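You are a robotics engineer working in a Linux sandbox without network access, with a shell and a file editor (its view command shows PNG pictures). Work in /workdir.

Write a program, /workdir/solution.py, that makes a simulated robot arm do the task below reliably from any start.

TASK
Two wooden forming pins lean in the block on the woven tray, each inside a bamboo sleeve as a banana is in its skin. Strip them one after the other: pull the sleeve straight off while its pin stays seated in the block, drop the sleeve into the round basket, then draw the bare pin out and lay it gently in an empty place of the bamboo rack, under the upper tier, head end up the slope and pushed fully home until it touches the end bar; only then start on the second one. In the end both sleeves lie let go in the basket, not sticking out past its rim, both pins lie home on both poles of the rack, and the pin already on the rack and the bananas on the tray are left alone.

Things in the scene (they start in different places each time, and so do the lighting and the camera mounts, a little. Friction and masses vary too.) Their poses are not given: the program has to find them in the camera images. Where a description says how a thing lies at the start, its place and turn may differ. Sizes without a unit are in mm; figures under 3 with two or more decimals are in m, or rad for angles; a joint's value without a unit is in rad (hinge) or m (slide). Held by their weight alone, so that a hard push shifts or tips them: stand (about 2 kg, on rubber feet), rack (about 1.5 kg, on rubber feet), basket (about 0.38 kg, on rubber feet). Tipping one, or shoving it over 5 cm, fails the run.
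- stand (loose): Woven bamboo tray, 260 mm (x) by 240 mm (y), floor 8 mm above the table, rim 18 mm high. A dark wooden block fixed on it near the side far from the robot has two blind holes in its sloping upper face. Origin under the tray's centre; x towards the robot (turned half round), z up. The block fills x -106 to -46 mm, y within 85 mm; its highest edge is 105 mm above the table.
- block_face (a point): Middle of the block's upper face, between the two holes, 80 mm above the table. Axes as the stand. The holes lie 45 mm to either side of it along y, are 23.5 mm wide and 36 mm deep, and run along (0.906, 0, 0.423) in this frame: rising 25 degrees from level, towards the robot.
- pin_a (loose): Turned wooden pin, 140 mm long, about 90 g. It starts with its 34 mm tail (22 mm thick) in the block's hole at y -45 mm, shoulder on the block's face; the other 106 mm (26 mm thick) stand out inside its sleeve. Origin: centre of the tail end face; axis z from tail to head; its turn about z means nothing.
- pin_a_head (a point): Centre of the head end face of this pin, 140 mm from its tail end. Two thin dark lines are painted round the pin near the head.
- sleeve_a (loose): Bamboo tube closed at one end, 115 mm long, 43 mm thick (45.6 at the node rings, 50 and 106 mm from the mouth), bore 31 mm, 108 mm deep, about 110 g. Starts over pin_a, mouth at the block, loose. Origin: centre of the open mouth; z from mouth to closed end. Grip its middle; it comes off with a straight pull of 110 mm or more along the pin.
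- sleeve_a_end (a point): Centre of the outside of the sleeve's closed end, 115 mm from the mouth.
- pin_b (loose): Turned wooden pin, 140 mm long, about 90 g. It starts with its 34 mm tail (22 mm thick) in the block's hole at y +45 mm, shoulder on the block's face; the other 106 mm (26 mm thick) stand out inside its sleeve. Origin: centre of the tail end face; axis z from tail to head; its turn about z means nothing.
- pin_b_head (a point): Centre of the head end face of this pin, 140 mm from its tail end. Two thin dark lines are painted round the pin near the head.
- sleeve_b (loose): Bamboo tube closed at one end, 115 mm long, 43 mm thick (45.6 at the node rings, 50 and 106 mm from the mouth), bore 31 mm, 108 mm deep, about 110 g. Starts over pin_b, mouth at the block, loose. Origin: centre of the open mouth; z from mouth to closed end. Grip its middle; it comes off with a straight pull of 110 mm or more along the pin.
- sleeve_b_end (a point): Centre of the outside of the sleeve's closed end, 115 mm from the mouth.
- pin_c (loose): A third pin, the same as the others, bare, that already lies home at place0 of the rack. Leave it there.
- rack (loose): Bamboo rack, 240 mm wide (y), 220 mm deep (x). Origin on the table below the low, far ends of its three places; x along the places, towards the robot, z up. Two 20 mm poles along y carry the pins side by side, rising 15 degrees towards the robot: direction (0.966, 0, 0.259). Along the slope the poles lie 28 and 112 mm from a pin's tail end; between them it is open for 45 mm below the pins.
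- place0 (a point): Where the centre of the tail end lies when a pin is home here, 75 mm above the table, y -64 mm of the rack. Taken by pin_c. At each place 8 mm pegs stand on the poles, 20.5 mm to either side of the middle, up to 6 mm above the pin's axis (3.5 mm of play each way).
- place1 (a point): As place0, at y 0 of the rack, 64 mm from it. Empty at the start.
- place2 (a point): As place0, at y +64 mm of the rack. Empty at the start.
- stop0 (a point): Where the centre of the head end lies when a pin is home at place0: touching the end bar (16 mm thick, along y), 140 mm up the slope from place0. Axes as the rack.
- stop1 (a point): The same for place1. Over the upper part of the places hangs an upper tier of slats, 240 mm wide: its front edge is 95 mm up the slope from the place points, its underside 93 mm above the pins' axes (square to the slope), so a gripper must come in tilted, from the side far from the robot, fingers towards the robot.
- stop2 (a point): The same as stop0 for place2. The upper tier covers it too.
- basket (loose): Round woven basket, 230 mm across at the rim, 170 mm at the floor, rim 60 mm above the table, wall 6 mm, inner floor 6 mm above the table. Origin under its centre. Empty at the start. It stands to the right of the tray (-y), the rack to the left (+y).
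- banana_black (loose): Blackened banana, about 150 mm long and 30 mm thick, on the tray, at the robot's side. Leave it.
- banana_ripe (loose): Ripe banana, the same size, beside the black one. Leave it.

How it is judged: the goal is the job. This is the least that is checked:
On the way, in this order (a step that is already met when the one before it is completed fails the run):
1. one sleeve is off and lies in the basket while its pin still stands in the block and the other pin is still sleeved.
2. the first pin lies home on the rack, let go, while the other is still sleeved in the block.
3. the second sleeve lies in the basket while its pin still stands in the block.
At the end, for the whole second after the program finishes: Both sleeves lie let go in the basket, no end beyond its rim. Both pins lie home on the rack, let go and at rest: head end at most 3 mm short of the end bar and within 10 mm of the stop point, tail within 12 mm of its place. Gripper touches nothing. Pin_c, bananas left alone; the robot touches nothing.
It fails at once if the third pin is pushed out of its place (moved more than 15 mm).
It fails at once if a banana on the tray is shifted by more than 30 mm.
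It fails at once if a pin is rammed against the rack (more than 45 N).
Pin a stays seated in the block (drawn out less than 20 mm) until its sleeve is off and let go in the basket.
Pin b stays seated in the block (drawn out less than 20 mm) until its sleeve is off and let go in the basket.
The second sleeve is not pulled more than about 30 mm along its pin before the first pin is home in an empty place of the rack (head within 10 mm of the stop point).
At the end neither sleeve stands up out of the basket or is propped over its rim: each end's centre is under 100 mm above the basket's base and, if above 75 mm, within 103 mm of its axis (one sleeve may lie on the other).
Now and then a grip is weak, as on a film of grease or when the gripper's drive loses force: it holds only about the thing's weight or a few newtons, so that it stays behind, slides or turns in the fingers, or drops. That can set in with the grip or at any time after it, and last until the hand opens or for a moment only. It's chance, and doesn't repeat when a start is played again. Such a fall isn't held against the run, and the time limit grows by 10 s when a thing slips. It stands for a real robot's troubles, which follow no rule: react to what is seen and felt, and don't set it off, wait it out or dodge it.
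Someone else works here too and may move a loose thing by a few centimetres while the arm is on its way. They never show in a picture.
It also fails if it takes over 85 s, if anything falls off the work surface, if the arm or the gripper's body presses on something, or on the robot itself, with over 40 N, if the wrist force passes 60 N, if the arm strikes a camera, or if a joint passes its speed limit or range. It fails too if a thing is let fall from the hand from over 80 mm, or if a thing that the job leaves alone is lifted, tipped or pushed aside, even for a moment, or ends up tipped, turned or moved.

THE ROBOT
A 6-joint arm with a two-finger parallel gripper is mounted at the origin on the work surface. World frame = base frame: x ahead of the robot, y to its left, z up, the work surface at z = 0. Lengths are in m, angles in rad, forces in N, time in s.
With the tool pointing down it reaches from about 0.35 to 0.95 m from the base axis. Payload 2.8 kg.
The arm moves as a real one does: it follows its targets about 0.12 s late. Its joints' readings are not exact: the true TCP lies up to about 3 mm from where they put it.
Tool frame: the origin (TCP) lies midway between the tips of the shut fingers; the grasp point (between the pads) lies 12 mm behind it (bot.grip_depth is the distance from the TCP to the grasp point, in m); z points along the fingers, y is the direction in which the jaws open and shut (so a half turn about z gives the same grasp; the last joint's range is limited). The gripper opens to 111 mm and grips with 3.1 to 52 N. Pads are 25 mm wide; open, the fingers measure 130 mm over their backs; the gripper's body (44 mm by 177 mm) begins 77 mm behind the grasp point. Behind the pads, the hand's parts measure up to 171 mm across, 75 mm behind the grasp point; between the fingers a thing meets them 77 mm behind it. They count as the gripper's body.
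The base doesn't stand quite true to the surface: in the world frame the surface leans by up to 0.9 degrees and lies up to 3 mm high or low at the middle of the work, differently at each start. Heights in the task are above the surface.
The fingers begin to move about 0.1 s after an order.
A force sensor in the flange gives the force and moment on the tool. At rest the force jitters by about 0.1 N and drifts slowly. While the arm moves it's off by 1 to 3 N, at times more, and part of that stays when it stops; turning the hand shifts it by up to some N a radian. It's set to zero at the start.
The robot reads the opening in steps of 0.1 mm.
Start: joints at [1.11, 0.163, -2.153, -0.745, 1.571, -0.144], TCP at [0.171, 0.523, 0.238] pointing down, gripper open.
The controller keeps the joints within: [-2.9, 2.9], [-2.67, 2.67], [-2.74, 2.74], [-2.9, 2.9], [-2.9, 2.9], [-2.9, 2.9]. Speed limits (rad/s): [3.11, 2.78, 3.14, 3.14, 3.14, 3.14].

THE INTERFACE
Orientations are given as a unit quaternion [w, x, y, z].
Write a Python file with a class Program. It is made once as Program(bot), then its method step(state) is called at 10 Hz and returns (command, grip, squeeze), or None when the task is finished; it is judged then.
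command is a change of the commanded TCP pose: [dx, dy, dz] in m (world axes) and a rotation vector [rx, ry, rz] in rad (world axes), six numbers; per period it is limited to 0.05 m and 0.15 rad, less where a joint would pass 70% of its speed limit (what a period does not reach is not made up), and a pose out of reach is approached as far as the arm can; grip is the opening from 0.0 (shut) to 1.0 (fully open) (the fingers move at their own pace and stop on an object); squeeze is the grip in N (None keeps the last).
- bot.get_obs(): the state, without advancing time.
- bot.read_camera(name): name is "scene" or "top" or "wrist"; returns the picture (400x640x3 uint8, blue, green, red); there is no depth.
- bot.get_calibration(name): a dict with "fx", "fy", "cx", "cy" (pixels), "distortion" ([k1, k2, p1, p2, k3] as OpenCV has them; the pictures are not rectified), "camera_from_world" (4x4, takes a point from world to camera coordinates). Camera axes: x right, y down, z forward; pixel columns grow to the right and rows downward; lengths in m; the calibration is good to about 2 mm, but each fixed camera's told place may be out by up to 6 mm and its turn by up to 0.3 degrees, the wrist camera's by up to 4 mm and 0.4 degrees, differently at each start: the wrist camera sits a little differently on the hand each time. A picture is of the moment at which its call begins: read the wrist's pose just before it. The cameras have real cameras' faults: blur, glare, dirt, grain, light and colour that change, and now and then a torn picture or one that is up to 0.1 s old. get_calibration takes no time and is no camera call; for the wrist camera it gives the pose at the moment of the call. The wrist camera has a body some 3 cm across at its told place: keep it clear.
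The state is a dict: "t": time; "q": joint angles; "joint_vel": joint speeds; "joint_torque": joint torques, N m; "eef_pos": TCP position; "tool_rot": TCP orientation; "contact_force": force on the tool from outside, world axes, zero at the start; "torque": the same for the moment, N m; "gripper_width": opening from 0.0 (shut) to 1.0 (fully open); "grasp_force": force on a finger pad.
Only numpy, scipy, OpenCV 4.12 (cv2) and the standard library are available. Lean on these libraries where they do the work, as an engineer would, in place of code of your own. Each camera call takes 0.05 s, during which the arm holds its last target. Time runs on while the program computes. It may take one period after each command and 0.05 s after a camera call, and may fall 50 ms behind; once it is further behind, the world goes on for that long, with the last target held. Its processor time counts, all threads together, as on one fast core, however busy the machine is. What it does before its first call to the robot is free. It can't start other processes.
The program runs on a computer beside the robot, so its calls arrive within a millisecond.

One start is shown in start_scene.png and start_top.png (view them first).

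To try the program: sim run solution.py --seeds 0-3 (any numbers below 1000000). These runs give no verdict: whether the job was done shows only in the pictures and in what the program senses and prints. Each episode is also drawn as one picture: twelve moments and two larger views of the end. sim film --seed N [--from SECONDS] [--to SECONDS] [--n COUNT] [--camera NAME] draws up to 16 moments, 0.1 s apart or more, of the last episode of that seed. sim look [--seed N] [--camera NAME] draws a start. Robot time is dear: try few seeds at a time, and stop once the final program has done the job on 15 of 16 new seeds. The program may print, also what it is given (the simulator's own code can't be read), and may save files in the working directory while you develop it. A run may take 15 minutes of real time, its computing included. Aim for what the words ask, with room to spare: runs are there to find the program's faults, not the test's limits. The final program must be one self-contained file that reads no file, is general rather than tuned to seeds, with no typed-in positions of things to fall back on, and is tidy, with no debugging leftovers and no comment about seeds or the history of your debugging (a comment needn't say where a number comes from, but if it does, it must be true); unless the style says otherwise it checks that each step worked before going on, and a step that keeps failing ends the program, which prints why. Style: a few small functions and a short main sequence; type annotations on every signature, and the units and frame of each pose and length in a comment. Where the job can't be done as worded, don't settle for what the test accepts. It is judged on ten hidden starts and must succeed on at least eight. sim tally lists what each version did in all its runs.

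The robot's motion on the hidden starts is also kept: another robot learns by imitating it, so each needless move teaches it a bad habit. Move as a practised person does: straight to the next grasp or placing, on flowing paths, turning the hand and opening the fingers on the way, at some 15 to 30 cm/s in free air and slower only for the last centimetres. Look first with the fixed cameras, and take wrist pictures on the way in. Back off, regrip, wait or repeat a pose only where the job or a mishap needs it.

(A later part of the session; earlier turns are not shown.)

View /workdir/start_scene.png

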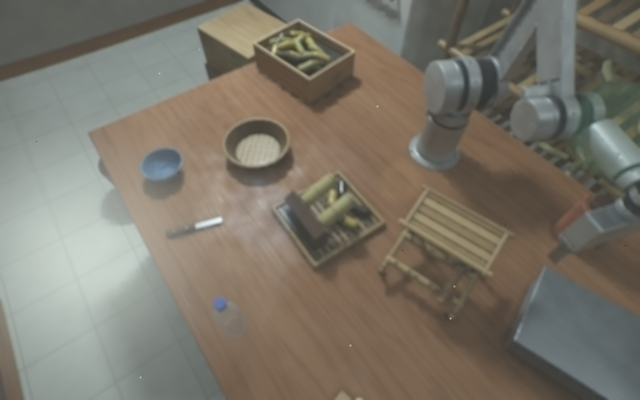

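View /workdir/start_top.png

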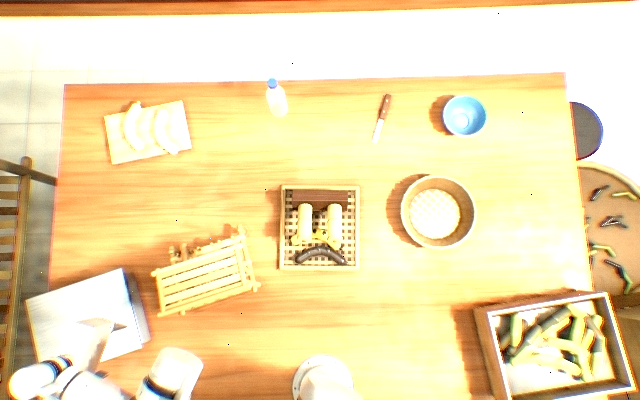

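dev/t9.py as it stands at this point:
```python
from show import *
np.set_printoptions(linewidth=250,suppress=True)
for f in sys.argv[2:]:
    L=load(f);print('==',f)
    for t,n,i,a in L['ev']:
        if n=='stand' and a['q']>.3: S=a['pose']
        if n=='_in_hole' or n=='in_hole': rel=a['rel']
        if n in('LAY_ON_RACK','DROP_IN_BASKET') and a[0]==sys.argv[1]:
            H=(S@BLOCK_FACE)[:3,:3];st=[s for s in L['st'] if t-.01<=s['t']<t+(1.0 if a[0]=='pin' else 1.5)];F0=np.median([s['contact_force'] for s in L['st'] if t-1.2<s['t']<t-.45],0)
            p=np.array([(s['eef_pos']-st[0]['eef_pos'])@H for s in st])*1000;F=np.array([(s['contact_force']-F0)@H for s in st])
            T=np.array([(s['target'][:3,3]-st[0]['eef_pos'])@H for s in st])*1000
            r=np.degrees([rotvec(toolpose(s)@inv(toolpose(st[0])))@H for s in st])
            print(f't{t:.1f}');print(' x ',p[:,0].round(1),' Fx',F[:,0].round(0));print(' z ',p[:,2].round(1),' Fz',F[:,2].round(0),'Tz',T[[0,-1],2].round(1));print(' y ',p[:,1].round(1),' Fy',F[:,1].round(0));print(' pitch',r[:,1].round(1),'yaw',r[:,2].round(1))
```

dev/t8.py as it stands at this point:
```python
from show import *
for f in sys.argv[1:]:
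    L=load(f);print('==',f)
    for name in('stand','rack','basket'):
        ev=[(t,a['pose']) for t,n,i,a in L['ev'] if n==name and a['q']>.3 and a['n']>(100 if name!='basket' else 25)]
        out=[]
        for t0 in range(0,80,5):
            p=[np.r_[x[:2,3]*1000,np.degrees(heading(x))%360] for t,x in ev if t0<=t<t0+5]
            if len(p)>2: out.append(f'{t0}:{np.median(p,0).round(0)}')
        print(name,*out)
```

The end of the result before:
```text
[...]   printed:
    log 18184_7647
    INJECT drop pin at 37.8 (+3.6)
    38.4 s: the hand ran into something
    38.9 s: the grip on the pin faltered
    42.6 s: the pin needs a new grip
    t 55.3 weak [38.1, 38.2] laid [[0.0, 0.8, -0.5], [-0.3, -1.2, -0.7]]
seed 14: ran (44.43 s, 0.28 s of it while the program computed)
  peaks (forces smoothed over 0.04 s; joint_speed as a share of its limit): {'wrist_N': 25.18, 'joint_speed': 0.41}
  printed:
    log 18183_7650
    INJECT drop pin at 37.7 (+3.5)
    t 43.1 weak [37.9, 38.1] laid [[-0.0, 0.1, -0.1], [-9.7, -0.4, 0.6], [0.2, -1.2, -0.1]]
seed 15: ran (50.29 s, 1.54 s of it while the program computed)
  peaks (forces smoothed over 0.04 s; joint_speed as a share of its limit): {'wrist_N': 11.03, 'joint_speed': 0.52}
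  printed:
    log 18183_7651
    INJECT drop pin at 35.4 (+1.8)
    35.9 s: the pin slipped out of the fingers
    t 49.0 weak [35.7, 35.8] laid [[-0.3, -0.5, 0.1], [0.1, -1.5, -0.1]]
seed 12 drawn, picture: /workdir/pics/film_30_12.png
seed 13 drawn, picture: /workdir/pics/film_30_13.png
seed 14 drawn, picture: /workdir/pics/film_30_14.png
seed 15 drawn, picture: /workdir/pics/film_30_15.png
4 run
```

```bash
cd /workdir/dev && python3 t9.py pin 18183_7648 18184_7647 18183_7650 18183_7651 | grep -v pitch; python3 t9.py sleeve 18183_7648 18184_7647 18183_7650 18183_7651| grep -v pitch; python3 t8.py 18183_7648 18184_7647 18183_7650 18183_7651; sim tally
```

View /workdir/pics/film_30_13.png

```text
== 18183_7648
t15.6
 x  [ 0.   0.   0.1  0.5  1.5  9.9 20.7 37.8]  Fx [ 2.  1. -2. -4. -2. -4. -3. -2.]
 z  [ 0.  -0.  -0.  -0.3  0.4  2.4  2.2  5.2]  Fz [ 0.  0.  1.  2. -2. -4. -4. -1.] Tz [0.4 9.2]
 y  [0.  0.  0.  0.1 0.2 0.1 0.6 0.4]  Fy [ 1.  1.  0. -0.  0.  1. -1. -1.]
t34.9
 x  [ 0.   0.   0.2  0.7  1.6  9.8 20.5 37.8]  Fx [ 0.  0. -4. -3. -2. -4. -2. -1.]
 z  [ 0.  -0.  -0.1 -0.1  0.6  2.8  2.7  5.3]  Fz [ 0.  0.  1.  1. -3. -4. -5. -1.] Tz [0.4 6.7]
 y  [ 0.  -0.   0.   0.   0.   0.3  0.3  0. ]  Fy [ 1.  1.  1.  1.  0. -2.  1.  0.]
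t45.0
 x  [ 0.  -0.  -0.   3.1  4.4  6.4 10.5 17.5]  Fx [-1. -0. -0. -1. -1. -0. -0. -1.]
 z  [ 0.   0.   0.   0.4 10.4 33.  45.3 69.3]  Fz [-0. -0. -0. -2. -1. -1. -3. -1.] Tz [ 1.5 98.6]
 y  [ 0.  -0.   0.   1.1 -0.1 -3.2 -3.7 -5.9]  Fy [-0. -0.  0.  0.  0.  0.  1.  1.]
== 18184_7647
t15.3
 x  [ 0.  -0.  -0.   0.4  3.6 12.2 21.  37. ]  Fx [ 1.  1.  1. -3. -2. -3. -4. -1.]
 z  [0.  0.  0.  0.1 0.4 2.6 2.4 5.5]  Fz [ 1.  1.  1. -0. -2. -5. -5.  0.] Tz [0.3 9. ]
 y  [ 0.   0.   0.  -0.  -0.3 -0.7 -1.1 -1.9]  Fy [ 1.  1.  1.  1. -0.  1.  4.  0.]
t34.2
 x  [ 0.   0.   0.   0.1  2.5 11.3 21.3 37.3]  Fx [ 0.  0.  1. -4. -7. -2. -2. -2.]
 z  [ 0.  -0.  -0.  -0.2 -0.5 -0.1 -0.6  3. ]  Fz [ 1.  1.  1.  2.  3. -0. -0. -0.] Tz [-0.3  4.8]
 y  [0.  0.1 0.2 0.3 0.4 0.2 0.  0.5]  Fy [-3. -4. -5. -5. -4. -1. -0. -0.]
t38.8
 x  [ 0.  -0.9 -0.9 -1.  -1.  -1.  -1.2]  Fx [-1. -1. -1. -0. -1. -0. -0.]
 z  [0.  1.6 1.8 1.9 2.  2.2 3.8]  Fz [-0.  0. -0. -0. -0. -1. -2.] Tz [ 1.6 20.5]
 y  [ 0.  -0.5 -0.5 -0.6 -0.6 -0.6 -0.7]  Fy [-0.  0.  0.  1.  0.  1.  1.]
t39.4
 x  [  0.   -0.   -0.2  -1.   -4.   -9.4 -18.6 -31.2 -46.4]  Fx [ 0.  0.  1.  1. -0.  0.  0.  2.  1.]
 z  [ 0.   0.2  1.8  7.5 18.8 37.  59.  77.5 91.8]  Fz [-0. -1. -1. -2. -2. -2. -0.  0.  1.] Tz [  1.8 101.3]
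 y  [  0.   -0.   -0.1  -1.2  -3.6  -7.6 -13.3 -19.1 -24.5]  Fy [ 1.  1.  1. -0.  0.  0.  0. -1.  0.]
t49.6
 x  [ 0.  -0.  -0.   2.3  3.9  6.8 13.2 26.2]  Fx [ 0.  0.  0. -1. -1. -2. -1. -2.]
 z  [ 0.   0.   0.  -0.2  8.6 31.8 42.3 59.9]  Fz [ 0.  0.  0. -3. -2. -1. -1. -1.] Tz [ 1.5 80.4]
 y  [ 0.  -0.   0.   0.8 -0.  -2.7 -2.2 -0.7]  Fy [ 0.  0.  0. -0. -1. -1. -1.  0.]
== 18183_7650
t15.1
 x  [ 0.   0.  -0.   0.1  1.9 10.6 21.3 38.1]  Fx [  1.   1.   1.  -3. -10.  -3.  -3.   0.]
 z  [ 0.   0.   0.  -0.2 -1.4 -1.9 -3.5 -1.5]  Fz [ 1.  1.  1.  4. 10.  5.  3. -0.] Tz [-0.4  8.3]
 y  [ 0.  -0.  -0.  -0.  -0.  -0.1 -0.3 -0.5]  Fy [0. 0. 0. 0. 1. 0. 1. 0.]
t34.2
 x  [ 0.  -0.  -0.   0.   0.4  8.8 18.  35.4]  Fx [  6.   6.   6.   2. -12.  -5.  -4.  -1.]
 z  [ 0.  -0.  -0.  -0.2 -1.  -2.7 -3.6 -1.6]  Fz [ 7.  8.  7.  9. 12.  5.  4. -1.] Tz [-0.5  5.2]
 y  [ 0.   0.   0.   0.   0.2 -0.2 -0.4 -0.9]  Fy [1. 1. 1. 2. 2. 1. 2. 1.]
== 18183_7651
t14.9
 x  [ 0.   0.  -0.   0.1  1.8 10.  20.4 37.2]  Fx [  1.   1.   1.  -4. -10.  -3.  -3.  -2.]
 z  [ 0.   0.  -0.  -0.2 -0.9 -0.9 -1.5  2.3]  Fz [ 1.  1.  1.  4.  8.  2. -0.  0.] Tz [-0.3  8.4]
 y  [ 0.  -0.   0.   0.   0.4  0.4  0.5  0.2]  Fy [ 1.  1.  1.  0. -1. -0. -0. -1.]
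t33.5
 x  [ 0.  -0.   0.   0.1  2.2 10.4 20.5 37.6]  Fx [ 2.  2.  2. -4. -5. -1. -2. -0.]
 z  [ 0.   0.  -0.  -0.2 -0.5  0.5  0.5  3.8]  Fz [ 1.  1.  1.  3.  3. -2. -3. -1.] Tz [-0.1  6. ]
 y  [ 0.   0.   0.   0.   0.2  0.4  0.1 -0.2]  Fy [ 1.  1.  1.  0.  0. -0.  1.  1.]
t43.4
 x  [ 0.   0.   0.   2.7  4.7  7.8 12.3 20.1]  Fx [-0. -0. -0. -4. -3. -5. -1. -1.]
 z  [ 0.  -0.  -0.   0.1  9.  32.3 45.4 70.1]  Fz [ 1.  1.  1. -5. -5. -5. -3. -1.] Tz [  1.5 103.3]
 y  [ 0.   0.  -0.   1.4  0.1 -4.5 -5.8 -8.3]  Fy [ 4.  4.  4.  3.  4.  3. -0. -1.]
== 18183_7648
t5.0
 x  [  0.    0.    0.1   1.1   4.9  15.1  25.8  43.1  55.9  74.7  87.9 106.6]  Fx [ 1.  1. -0. -2. -2. -2. -1. -2. -2. -1. -1. -2.]
 z  [ 0.   0.  -0.1 -1.3 -1.8 -1.2 -1.7  2.3  1.6  2.8  1.   2.1]  Fz [-0.  0.  1.  8.  8. -1. -1. -1. -2. -1. -2. -1.] Tz [-0.4  5.3]
 y  [ 0.  -0.   0.   0.3  0.4  0.4  0.8  0.2  0.2 -0.   0.2  0.2]  Fy [0. 1. 0. 0. 0. 0. 0. 0. 0. 1. 0. 1.]
t25.6
 x  [  0.   -0.   -0.    0.3   3.2  14.3  25.   42.6  55.8  74.5  87.7 106.2]  Fx [-1.  1. -0. -0. -2. -1. -1. -1. -1. -2. -2. -2.]
 z  [0.  0.2 0.2 0.  0.8 2.8 2.5 4.  2.1 3.3 1.4 2.6]  Fz [ 3.  2.  2.  2.  0. -1. -2. -1. -2. -1. -1.  0.] Tz [0.5 5.5]
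 y  [ 0.  -0.  -0.   0.   0.1  0.2  0.3 -0.4 -0.4 -0.7 -0.6 -0.6]  Fy [-1. -1. -1. -1.  0. -0.  0.  1.  1.  0.  1.  0.]
== 18184_7647
t5.2
 x  [  0.    0.    0.1   1.    4.4  14.8  25.7  44.   57.   75.7  88.5 106.6]  Fx [ 0. -0. -1. -3. -3. -2. -1. -2. -2. -2. -1. -2.]
 z  [ 0.  -0.  -0.1 -1.4 -2.1 -2.  -2.9 -1.  -2.1 -0.4 -1.6  0.5]  Fz [-0.  0.  1.  9.  9.  4.  4. -1. -1. -0. -1. -1.] Tz [-0.5  3.5]
 y  [ 0.   0.   0.  -0.1 -0.4 -1.  -1.6 -2.6 -2.2 -1.8 -1.5 -1. ]  Fy [-0. -1. -0.  0. -0.  1.  2. -0.  0. -0. -0. -0.]
t25.5
 x  [  0.    0.    0.3   0.5   4.2  15.8  27.2  44.6  57.5  76.1  89.  107.4]  Fx [-0. -0. -1. -2. -2. -1. -2. -1. -2. -1. -2. -1.]
 z  [ 0.   0.  -0.3 -0.5 -0.9  0.6 -0.4  1.3 -0.4  1.2 -0.4  0.9]  Fz [ 0.  0.  2.  3.  5. -1.  1. -0. -1. -1. -1. -1.] Tz [-0.1 -0.7]
 y  [ 0.  -0.  -0.1 -0.2 -0.9 -2.6 -3.7 -3.4 -3.  -2.4 -2.1 -1.5]  Fy [-0. -1.  0. -0. -0.  1.  2.  0. -0. -0.  1. -1.]
== 18183_7650
t5.2
 x  [  0.    0.    0.1   1.    4.7  15.2  26.   43.8  56.9  75.6  88.6 106.9]  Fx [-1. -1. -1. -3. -3. -2. -2. -2. -2. -2. -1. -1.]
 z  [ 0.  -0.  -0.1 -1.4 -1.9 -1.8 -2.7 -0.3 -1.4  0.3 -1.2  0.8]  Fz [-0. -0.  1.  7.  8.  2.  1. -1. -2. -2. -1. -1.] Tz [-0.3  4.9]
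 y  [ 0.  -0.1 -0.1 -0.1 -0.2 -0.4 -0.5 -0.8 -1.  -1.3 -1.5 -1.8]  Fy [ 0.  1.  1.  1.  1.  1.  2. -0. -0.  0. -1. -1.]
t25.5
 x  [  0.   -0.   -0.    0.7   4.8  15.8  27.1  45.   58.   76.5  89.3 107.6]  Fx [-0.  0.  0. -1. -1. -2. -2. -1. -1. -2. -0. -0.]
 z  [ 0.   0.   0.  -0.9 -1.8 -0.9 -2.  -0.1 -1.8 -0.1 -1.5  0.3]  Fz [-0. -0. -0.  5.  7.  0.  2. -1. -2. -1. -1. -2.] Tz [-0.5  5.2]
 y  [ 0.  -0.  -0.  -0.1 -0.7 -1.8 -3.1 -3.7 -3.5 -2.9 -2.4 -1.8]  Fy [-0. -0. -0. -0.  1.  1.  4.  1. -0.  0.  1.  1.]
== 18183_7651
t5.1
 x  [  0.    0.3   0.5   0.9   4.   15.3  26.1  43.8  56.7  75.   88.3 106.9]  Fx [-1. -2. -2. -2. -1. -1. -1. -2. -1. -2. -1. -2.]
 z  [ 0.  -0.4 -0.6 -0.9 -0.3  1.3  1.   2.8  1.2  2.8  0.7  1.8]  Fz [ 2.  3.  4.  5.  0. -1. -2. -1. -1. -0. -1.  0.] Tz [-0.1  4.3]
 y  [ 0.   0.1  0.1 -0.  -0.2  0.1  0.6  0.2  0.3 -0.2  0.1  0. ]  Fy [ 0. -0.  0.  0. -2. -0.  1. -1. -0. -1. -1. -1.]
t25.0
 x  [  0.    0.    0.    0.2   4.   15.6  26.2  43.4  56.5  75.2  88.3 106.7]  Fx [-1. -2. -2. -2. -3. -1. -2. -2. -1. -2. -3. -1.]
 z  [ 0.  -0.  -0.  -0.1 -0.7  0.9  0.8  2.7  1.   2.3  0.4  1.6]  Fz [ 0.  0.  0.  1.  2. -2. -1. -2. -1. -2. -2. -0.] Tz [-0.2 -0.4]
 y  [ 0.  -0.1 -0.1 -0.2 -0.1 -0.   0.1  0.2  0.5  0.1  0.3  0.2]  Fy [ 1.  0.  0.  0.  1. -0.  1.  0. -0.  0.  0.  0.]
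== 18183_7648
stand 0:[534.  92. 174.] 10:[534.  92. 175.] 20:[533.  92. 174.] 30:[534.  92. 175.]
rack 15:[521. 426. 192.] 35:[521. 426. 192.] 45:[520. 426. 192.]
basket 5:[ 569. -310.    0.]
== 18184_7647
stand 0:[603. -66. 176.] 10:[603. -66. 176.] 20:[603. -66. 176.] 30:[603. -66. 176.]
rack 15:[551. 293. 191.] 35:[550. 293. 190.] 50:[550. 293. 190.]
basket 5:[ 539. -437.  360.]
== 18183_7650
stand 0:[612.   2. 178.] 10:[612.   2. 178.] 20:[611.   2. 178.] 30:[611.   2. 178.]
rack 15:[575. 374. 192.] 35:[574. 374. 192.]
basket
== 18183_7651
stand 0:[536. 104. 172.] 10:[537. 104. 172.] 20:[535. 104. 172.] 30:[536. 104. 172.]
rack 15:[516. 440. 195.] 35:[517. 440. 195.] 45:[515. 442. 195.]
basket 5:[ 479. -237.    1.]
version 1, dev/grab.py: 12 runs, on seeds 0-11; peak wrist force 0 N, highest fall 0 mm, largest shift of a thing to be left alone 0 mm
version 2, dev/survey.py: 1 runs, on seeds 0; peak wrist force 2 N, highest fall 0 mm, largest shift of a thing to be left alone 0 mm
version 3, dev/run.py: 1 runs, on seeds 0; peak wrist force 19 N, highest fall 6 mm, largest shift of a thing to be left alone 22 mm
version 4, dev/run.py: 4 runs, on seeds 1-4; peak wrist force 16 N, highest fall 5 mm, largest shift of a thing to be left alone 13 mm
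version 5, dev/runi.py: 4 runs, on seeds 5-8; peak wrist force 30 N, highest fall 151 mm, largest shift of a thing to be left alone 11 mm
version 6, dev/runi.py: 4 runs, on seeds 5,8-10; peak wrist force 43 N, highest fall 116 mm, largest shift of a thing to be left alone 10 mm
version 7, dev/runi.py: 4 runs, on seeds 12-15; peak wrist force 27 N, highest fall 129 mm, largest shift of a thing to be left alone 6 mm
The program as it stands hasn't run.
```

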